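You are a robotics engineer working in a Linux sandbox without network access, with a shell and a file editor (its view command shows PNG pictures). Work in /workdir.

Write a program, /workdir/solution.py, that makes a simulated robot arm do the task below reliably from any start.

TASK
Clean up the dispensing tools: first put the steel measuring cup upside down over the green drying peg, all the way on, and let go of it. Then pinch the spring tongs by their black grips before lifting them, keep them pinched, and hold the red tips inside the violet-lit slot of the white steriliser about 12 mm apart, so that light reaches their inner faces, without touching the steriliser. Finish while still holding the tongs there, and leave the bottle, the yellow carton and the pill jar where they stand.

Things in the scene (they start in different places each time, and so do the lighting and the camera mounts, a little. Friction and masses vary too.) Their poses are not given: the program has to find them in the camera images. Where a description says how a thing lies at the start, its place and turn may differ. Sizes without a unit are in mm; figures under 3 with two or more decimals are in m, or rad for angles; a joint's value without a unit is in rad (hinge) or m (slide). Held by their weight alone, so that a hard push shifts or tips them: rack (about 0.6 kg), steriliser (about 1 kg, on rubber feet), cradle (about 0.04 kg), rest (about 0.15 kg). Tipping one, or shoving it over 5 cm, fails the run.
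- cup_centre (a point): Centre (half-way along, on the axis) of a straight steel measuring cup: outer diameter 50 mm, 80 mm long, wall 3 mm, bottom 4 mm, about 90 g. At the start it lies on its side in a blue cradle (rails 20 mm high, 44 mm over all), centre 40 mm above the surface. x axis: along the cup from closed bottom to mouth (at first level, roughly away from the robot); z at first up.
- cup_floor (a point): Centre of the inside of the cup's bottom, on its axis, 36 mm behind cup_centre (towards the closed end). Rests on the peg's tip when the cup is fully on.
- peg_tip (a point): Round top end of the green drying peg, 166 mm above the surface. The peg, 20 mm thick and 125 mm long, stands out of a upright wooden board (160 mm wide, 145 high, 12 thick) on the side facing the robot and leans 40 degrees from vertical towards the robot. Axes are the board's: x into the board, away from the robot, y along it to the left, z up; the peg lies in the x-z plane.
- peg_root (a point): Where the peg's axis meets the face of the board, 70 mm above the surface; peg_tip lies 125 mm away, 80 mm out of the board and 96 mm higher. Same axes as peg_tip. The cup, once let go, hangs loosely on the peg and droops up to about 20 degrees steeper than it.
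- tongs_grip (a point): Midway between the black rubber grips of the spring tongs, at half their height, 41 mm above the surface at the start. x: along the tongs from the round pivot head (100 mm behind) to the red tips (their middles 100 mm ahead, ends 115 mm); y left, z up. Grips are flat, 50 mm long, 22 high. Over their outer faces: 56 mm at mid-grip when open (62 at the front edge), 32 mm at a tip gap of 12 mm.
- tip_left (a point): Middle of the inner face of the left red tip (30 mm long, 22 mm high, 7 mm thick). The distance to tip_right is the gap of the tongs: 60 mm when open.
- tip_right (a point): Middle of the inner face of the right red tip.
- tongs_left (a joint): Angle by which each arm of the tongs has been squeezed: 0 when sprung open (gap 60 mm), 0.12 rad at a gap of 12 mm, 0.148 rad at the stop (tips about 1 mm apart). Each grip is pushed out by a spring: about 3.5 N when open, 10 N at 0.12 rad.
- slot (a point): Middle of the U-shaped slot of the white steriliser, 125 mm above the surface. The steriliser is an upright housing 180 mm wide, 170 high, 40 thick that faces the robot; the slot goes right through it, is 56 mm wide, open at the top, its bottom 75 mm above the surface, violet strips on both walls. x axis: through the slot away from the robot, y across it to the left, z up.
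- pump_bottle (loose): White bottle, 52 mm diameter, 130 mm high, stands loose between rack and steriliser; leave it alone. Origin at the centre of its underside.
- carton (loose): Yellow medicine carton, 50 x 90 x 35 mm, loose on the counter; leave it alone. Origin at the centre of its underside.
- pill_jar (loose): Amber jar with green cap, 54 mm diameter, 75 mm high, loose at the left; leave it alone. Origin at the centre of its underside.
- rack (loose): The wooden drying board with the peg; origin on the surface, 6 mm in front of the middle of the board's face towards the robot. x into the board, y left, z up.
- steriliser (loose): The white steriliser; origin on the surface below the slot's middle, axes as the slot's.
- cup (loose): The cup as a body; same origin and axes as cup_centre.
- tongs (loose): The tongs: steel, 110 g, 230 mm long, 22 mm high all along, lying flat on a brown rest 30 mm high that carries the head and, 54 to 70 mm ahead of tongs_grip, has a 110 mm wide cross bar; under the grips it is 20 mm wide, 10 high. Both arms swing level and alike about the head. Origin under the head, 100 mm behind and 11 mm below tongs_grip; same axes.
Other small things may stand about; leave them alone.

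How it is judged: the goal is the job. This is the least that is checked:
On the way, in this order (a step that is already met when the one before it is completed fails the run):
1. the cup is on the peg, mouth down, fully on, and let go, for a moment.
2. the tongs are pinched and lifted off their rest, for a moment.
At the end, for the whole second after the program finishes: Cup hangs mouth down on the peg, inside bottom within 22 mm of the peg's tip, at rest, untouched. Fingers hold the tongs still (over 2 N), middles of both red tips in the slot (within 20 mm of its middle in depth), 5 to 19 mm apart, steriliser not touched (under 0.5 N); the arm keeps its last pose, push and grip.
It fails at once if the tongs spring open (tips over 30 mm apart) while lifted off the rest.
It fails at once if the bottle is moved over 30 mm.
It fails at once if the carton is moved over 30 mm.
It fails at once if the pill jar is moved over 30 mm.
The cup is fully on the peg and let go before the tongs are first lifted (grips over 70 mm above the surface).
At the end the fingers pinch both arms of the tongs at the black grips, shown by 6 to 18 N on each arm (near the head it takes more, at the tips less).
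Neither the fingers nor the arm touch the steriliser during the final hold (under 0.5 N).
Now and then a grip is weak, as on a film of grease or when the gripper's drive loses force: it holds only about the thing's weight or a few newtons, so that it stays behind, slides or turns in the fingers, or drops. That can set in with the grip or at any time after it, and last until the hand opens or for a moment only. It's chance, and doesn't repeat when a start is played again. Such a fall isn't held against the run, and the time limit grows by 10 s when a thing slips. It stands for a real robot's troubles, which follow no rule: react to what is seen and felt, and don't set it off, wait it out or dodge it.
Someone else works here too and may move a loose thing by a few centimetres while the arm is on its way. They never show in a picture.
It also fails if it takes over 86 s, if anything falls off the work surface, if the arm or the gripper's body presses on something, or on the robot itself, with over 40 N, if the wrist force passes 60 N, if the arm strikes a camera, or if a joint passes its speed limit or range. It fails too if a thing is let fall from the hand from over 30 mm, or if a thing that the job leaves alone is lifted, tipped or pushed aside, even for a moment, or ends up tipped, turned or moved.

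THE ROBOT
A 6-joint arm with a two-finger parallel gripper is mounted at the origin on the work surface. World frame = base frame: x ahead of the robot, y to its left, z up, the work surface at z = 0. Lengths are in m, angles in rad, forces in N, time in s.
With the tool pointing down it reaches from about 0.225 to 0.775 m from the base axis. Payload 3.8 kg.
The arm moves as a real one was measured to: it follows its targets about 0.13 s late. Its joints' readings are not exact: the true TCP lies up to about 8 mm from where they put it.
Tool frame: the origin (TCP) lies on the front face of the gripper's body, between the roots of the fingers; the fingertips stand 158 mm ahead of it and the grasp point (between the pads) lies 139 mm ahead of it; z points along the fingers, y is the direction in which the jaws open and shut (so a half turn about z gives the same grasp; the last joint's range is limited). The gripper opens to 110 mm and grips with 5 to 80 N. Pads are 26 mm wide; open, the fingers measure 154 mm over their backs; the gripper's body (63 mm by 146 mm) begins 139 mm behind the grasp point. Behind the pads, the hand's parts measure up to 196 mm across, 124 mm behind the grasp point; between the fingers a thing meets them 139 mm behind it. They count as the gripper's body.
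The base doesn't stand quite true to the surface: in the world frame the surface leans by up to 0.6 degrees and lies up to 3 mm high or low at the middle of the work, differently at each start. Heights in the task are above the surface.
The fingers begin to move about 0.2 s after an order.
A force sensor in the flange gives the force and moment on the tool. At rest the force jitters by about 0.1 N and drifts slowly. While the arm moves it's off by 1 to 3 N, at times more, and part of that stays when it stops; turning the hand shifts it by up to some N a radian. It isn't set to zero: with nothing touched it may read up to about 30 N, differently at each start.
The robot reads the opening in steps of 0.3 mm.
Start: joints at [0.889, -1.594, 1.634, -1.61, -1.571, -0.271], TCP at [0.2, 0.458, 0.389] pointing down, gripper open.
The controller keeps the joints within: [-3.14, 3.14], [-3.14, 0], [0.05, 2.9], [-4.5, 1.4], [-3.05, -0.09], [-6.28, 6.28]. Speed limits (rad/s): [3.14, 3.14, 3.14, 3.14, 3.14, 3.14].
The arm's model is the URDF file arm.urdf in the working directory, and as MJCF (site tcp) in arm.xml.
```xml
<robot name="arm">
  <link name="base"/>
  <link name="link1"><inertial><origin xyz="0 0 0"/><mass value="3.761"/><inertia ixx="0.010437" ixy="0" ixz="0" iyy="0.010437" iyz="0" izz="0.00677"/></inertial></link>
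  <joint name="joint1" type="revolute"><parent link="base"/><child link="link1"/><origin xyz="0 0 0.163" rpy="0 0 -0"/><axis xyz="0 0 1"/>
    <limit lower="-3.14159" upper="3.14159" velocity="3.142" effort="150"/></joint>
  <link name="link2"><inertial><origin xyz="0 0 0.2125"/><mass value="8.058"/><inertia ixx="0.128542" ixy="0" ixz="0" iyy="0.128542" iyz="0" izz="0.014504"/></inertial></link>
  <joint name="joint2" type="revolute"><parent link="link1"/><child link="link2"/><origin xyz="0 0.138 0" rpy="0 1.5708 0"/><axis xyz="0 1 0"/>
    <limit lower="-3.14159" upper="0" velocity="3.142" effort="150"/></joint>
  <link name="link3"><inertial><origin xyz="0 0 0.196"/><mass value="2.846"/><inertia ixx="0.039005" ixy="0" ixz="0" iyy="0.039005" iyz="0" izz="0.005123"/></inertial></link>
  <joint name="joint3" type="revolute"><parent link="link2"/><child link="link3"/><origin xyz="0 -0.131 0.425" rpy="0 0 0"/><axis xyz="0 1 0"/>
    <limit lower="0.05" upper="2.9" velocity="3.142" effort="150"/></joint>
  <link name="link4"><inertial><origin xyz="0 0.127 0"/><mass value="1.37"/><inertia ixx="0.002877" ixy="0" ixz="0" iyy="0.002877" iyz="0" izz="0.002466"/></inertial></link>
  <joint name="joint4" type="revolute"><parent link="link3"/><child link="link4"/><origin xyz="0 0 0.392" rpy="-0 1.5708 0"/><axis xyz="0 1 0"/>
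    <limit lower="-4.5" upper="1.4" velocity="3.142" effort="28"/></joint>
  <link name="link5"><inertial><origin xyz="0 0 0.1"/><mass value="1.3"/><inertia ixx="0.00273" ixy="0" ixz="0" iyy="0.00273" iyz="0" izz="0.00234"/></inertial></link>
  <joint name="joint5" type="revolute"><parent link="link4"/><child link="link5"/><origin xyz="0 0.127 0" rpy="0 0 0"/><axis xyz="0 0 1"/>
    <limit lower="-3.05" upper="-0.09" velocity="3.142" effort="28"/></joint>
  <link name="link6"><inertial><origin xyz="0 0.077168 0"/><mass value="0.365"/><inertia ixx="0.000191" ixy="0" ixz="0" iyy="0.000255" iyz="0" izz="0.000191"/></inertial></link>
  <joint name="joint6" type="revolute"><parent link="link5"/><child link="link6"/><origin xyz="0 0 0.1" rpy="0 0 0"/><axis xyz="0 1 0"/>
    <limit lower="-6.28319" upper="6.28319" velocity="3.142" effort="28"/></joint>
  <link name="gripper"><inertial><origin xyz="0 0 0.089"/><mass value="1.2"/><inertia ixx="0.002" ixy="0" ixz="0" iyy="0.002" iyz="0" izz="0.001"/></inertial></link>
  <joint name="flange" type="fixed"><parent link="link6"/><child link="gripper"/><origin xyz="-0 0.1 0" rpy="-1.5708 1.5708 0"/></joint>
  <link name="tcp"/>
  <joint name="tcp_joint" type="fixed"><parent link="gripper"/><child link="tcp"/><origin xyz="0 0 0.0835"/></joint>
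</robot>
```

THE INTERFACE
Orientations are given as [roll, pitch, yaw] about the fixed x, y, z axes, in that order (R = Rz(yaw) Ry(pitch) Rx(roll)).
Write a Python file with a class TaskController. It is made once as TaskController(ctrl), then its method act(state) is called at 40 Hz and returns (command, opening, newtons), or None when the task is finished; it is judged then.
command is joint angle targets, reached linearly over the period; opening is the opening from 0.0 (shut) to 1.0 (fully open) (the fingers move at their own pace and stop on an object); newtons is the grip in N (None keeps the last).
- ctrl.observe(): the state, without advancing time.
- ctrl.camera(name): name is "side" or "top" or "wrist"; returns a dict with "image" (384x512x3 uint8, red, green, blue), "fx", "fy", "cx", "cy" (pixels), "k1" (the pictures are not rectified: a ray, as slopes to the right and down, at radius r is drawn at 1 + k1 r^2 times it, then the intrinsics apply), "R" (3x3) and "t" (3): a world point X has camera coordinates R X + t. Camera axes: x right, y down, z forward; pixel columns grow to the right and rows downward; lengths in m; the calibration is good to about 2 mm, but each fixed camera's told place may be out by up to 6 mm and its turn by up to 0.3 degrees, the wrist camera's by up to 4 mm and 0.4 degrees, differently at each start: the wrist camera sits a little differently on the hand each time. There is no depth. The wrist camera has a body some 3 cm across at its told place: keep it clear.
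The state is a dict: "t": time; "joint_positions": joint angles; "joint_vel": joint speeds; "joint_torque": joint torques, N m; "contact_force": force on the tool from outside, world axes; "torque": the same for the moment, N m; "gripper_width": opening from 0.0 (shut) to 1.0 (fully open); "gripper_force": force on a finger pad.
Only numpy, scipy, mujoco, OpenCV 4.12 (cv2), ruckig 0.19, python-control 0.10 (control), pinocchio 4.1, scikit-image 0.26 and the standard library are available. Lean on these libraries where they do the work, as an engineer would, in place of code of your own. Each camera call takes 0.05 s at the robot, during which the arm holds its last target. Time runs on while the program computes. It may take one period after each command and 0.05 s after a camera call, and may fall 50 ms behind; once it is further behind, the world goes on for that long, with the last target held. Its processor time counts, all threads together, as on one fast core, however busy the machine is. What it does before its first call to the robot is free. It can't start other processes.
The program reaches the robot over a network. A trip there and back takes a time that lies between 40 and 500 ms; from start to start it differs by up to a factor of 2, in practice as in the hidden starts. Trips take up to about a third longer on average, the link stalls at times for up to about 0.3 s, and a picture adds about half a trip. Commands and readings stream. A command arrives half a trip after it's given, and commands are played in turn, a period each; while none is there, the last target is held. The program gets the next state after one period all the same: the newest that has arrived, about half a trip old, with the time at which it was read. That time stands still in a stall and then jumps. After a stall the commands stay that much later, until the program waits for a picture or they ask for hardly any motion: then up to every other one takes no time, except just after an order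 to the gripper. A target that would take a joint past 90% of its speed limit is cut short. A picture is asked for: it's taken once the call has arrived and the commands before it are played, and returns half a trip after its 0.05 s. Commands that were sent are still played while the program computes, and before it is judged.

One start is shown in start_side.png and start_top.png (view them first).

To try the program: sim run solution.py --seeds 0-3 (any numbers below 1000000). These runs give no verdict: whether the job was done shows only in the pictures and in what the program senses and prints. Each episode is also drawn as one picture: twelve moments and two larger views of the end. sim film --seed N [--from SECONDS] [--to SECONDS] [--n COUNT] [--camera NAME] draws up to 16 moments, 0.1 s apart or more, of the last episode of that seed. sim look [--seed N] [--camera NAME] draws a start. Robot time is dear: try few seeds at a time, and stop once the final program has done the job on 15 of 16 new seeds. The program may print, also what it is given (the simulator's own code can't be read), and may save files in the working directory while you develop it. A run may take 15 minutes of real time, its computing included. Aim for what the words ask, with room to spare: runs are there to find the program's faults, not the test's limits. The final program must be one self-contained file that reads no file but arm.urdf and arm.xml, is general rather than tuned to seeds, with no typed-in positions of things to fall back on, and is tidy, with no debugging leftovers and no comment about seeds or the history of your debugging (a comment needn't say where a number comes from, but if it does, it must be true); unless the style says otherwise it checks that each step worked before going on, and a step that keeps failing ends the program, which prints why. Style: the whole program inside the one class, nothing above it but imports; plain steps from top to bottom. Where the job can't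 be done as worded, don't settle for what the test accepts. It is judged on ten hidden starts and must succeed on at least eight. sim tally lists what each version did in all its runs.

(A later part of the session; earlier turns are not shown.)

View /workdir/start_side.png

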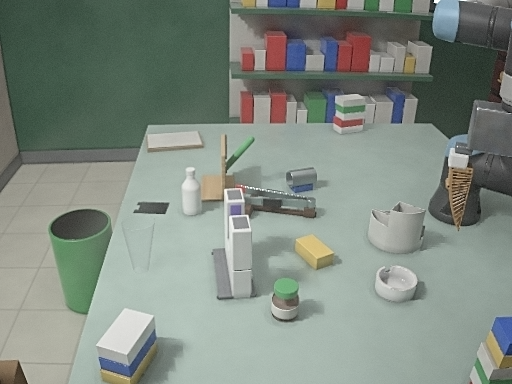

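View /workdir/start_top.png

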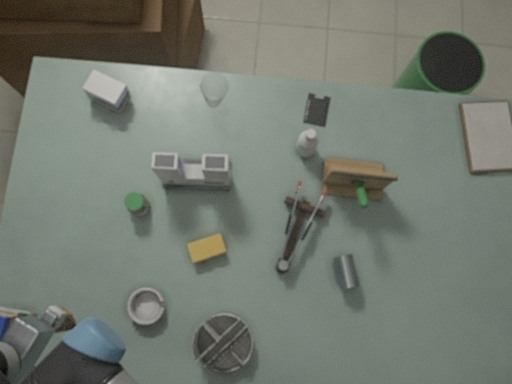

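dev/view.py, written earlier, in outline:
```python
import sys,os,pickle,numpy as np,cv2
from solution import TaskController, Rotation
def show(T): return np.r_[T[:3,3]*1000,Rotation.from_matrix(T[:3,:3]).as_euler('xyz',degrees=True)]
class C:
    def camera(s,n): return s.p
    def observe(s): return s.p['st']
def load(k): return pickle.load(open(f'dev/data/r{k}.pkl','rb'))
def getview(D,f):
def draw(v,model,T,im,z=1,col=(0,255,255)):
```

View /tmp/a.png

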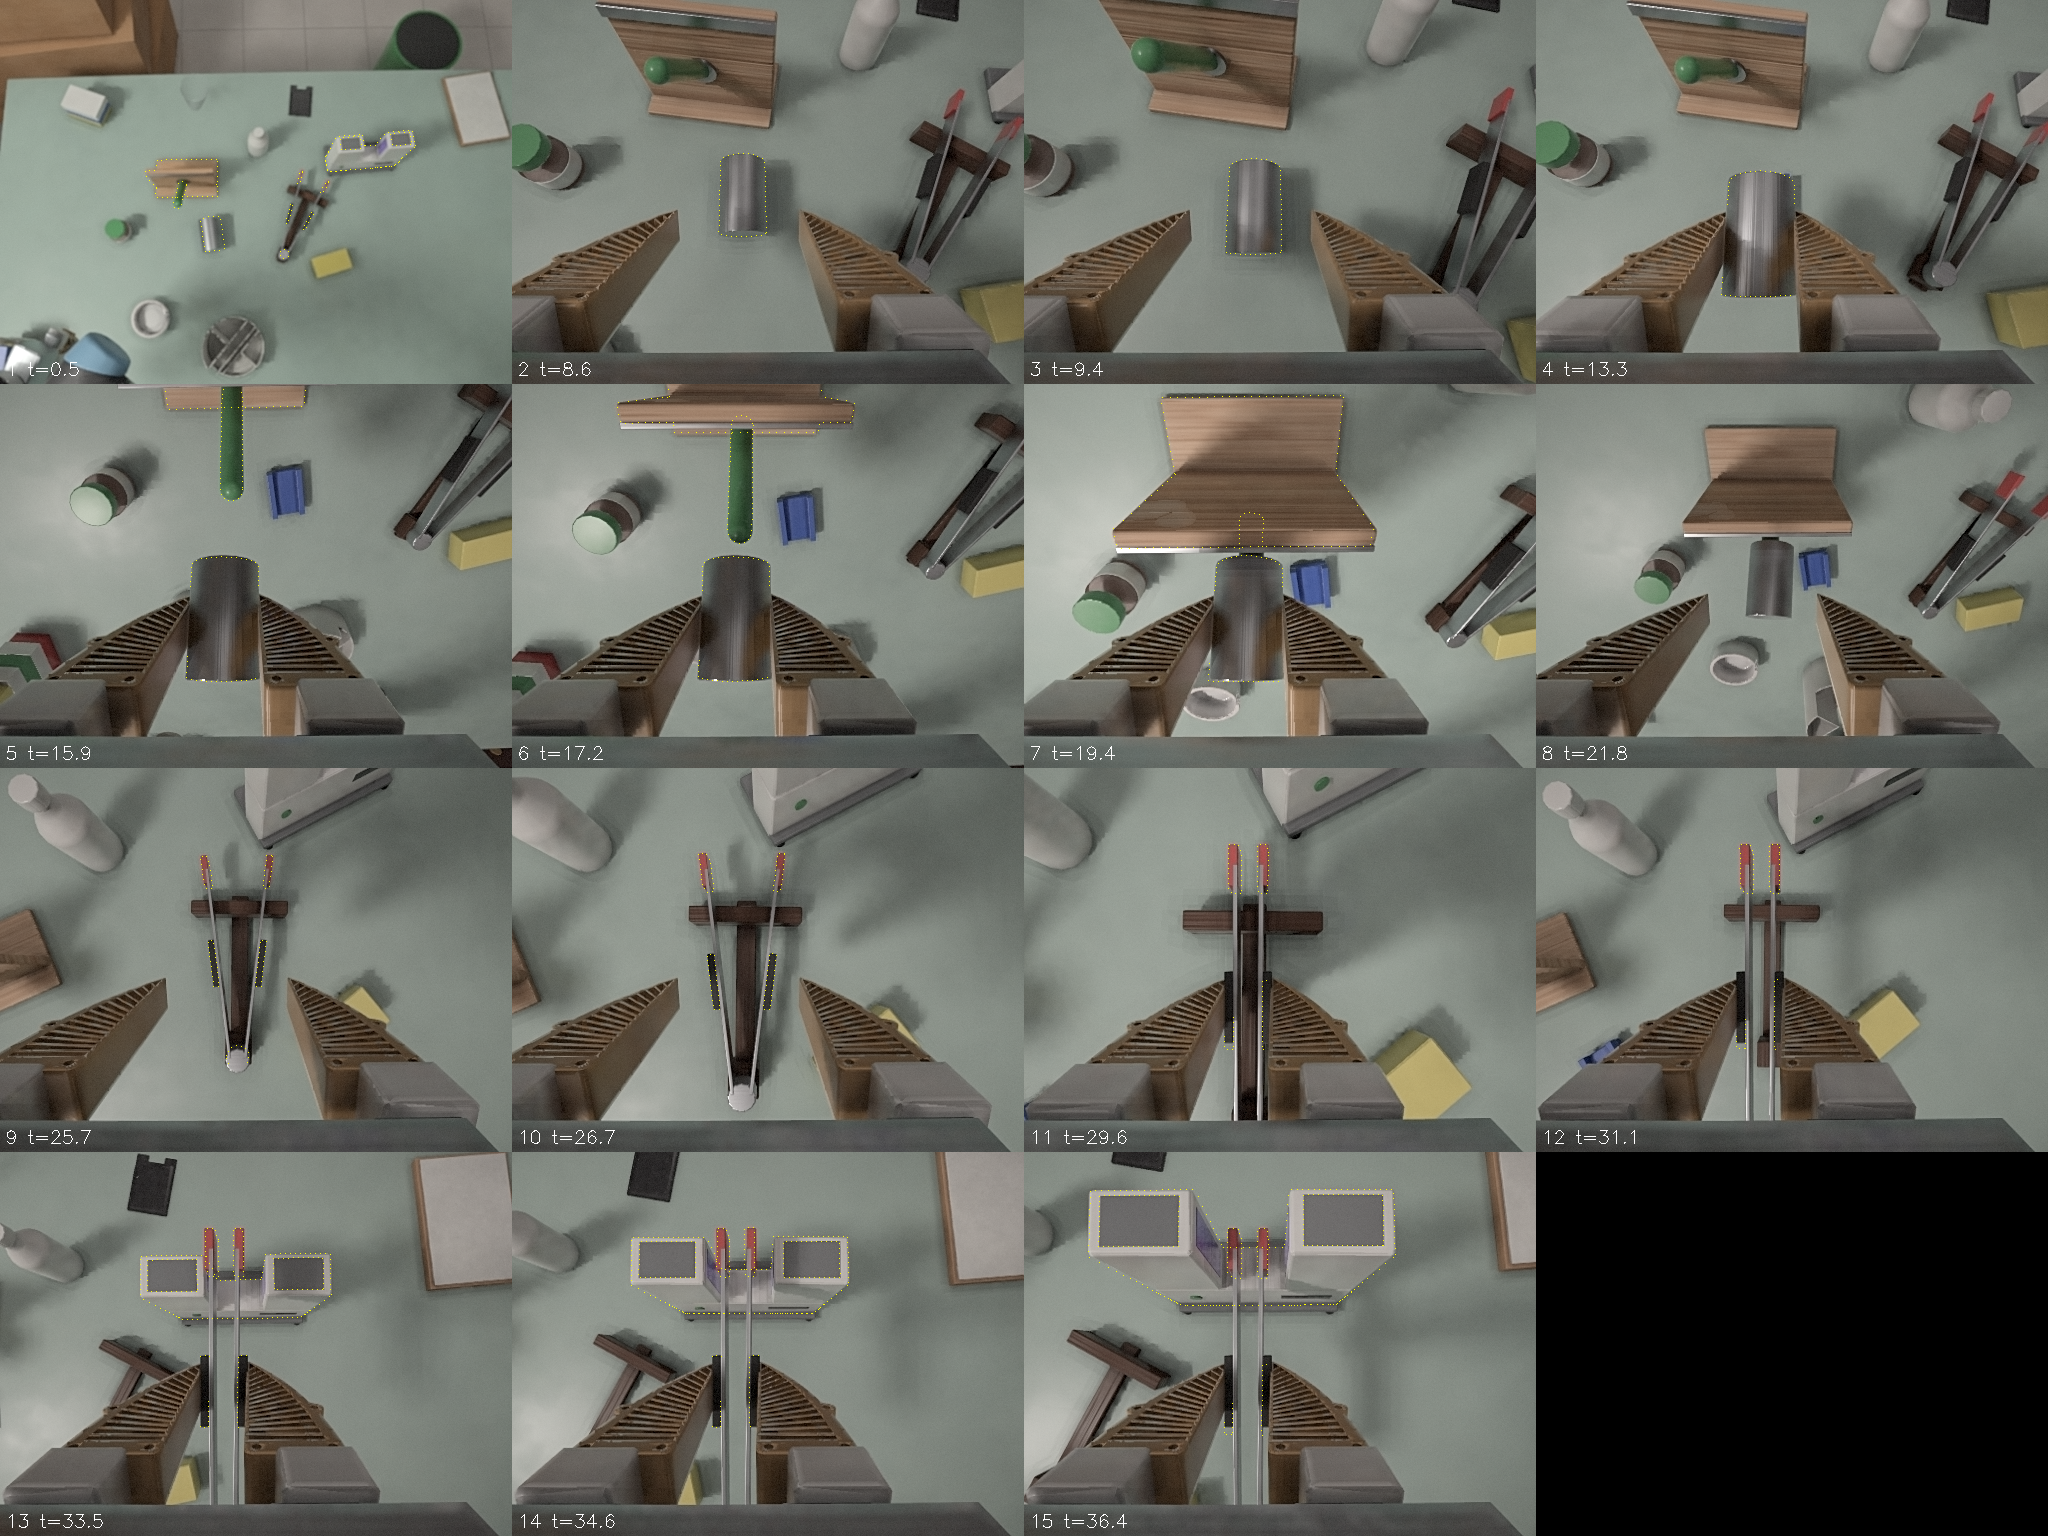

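View /workdir/pics/film_9_0.png

```bash
cd /workdir; python - <<'E'
import sys; sys.path.insert(0,'dev')
from view import *
D=load(0); ims=[]
for i in (4,5,8,10,12,15):
    p=D['pics'][i]; im=cv2.resize(p['image'][...,::-1],None,fx=3,fy=3,interpolation=cv2.INTER_CUBIC)
    for f in D['fits']:
        if f['pic']==i: draw(getview(D,f),f['model'],f['r'][0],im,3)
    ims.append(im[200:1050,400:950])
cv2.imwrite('/tmp/a.png',tile(ims,3))
tr=D['trace']; 
for r in tr[(tr[:,0]>10.5)&(tr[:,0]<12.3)|(tr[:,0]>27.6)&(tr[:,0]<29.6)][::4]: print(r[:7])
E
```

View /tmp/a.png

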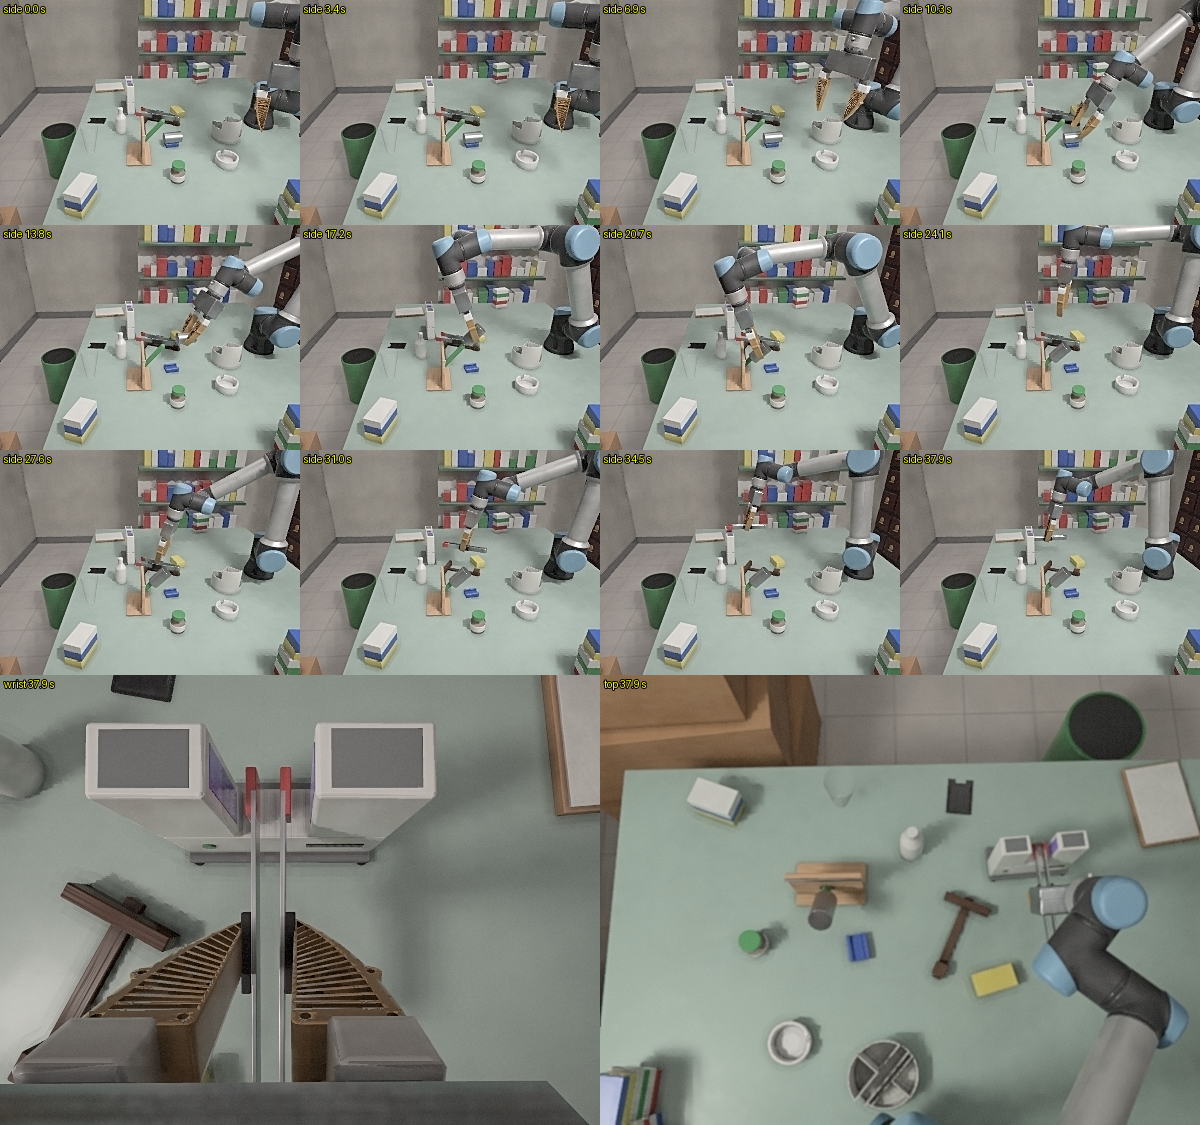

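```text
[10.5 95.   0.   7.   1.8 -6.  95. ]
[10.6 95.   0.   7.6  2.1 -6.1 95. ]
[10.7 95.   0.   7.2  1.5 -5.9 95. ]
[10.8 95.   0.   7.   1.6 -6.4 95. ]
[10.9 95.   0.   8.2  1.9 -7.2 95. ]
[11.  95.   0.   7.9  2.  -7.6 95. ]
[11.1 95.   0.   7.2  1.3 -7.1  0. ]
[11.2 95.   0.   6.9  1.8 -7.1  0. ]
[11.3 95.   0.   6.6  1.6 -7.2  0. ]
[11.4 94.3  0.   6.8  1.5 -7.   0. ]
[11.5 72.2  0.   6.6  1.7 -7.   0. ]
[11.6 47.7 30.   6.8  1.9 -7.   0. ]
[11.7 47.7 30.   6.8  1.9 -7.1  0. ]
[11.8 47.7 30.   6.8  1.9 -7.2  0. ]
[11.9 47.7 30.   6.8  1.8 -7.2  0. ]
[12.  47.7 30.   6.8  1.9 -7.1  0. ]
[12.1 47.7 30.   7.   1.8 -8.4  0. ]
[12.2 47.7 30.   7.6  1.9 -8.5  0. ]
[27.6 95.   0.   7.8 -1.5 -7.8 95. ]
[27.7 95.   0.   8.  -1.7 -8.1 95. ]
[27.8 95.   0.   7.8 -0.6 -8.2 95. ]
[27.9 95.   0.   7.3 -2.2 -8.3 95. ]
[28.  95.   0.   8.3 -1.4 -7.6 95. ]
[28.1 95.   0.   8.2 -1.  -8.5 95. ]
[28.2 95.   0.   8.  -1.2 -8.7 32. ]
[28.3 95.   0.   8.6 -1.5 -8.  32. ]
[28.4 95.   0.   8.3 -1.4 -7.7 32. ]
[28.4 95.   0.   8.3 -1.4 -7.7 32. ]
[28.4 95.   0.   8.3 -1.4 -7.7 32. ]
[28.7 47.   5.4  8.8 -1.5 -8.  32. ]
[28.8 33.4  9.1  8.5 -1.5 -7.9 32. ]
[28.9 32.3  9.4  8.7 -1.8 -7.9 32. ]
[29.  32.3  9.5  8.7 -1.5 -7.8 32. ]
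[29.1 32.3  9.5  8.8 -1.6 -7.8 32. ]
[29.2 32.3  9.5  8.8 -1.6 -7.9 32. ]
```

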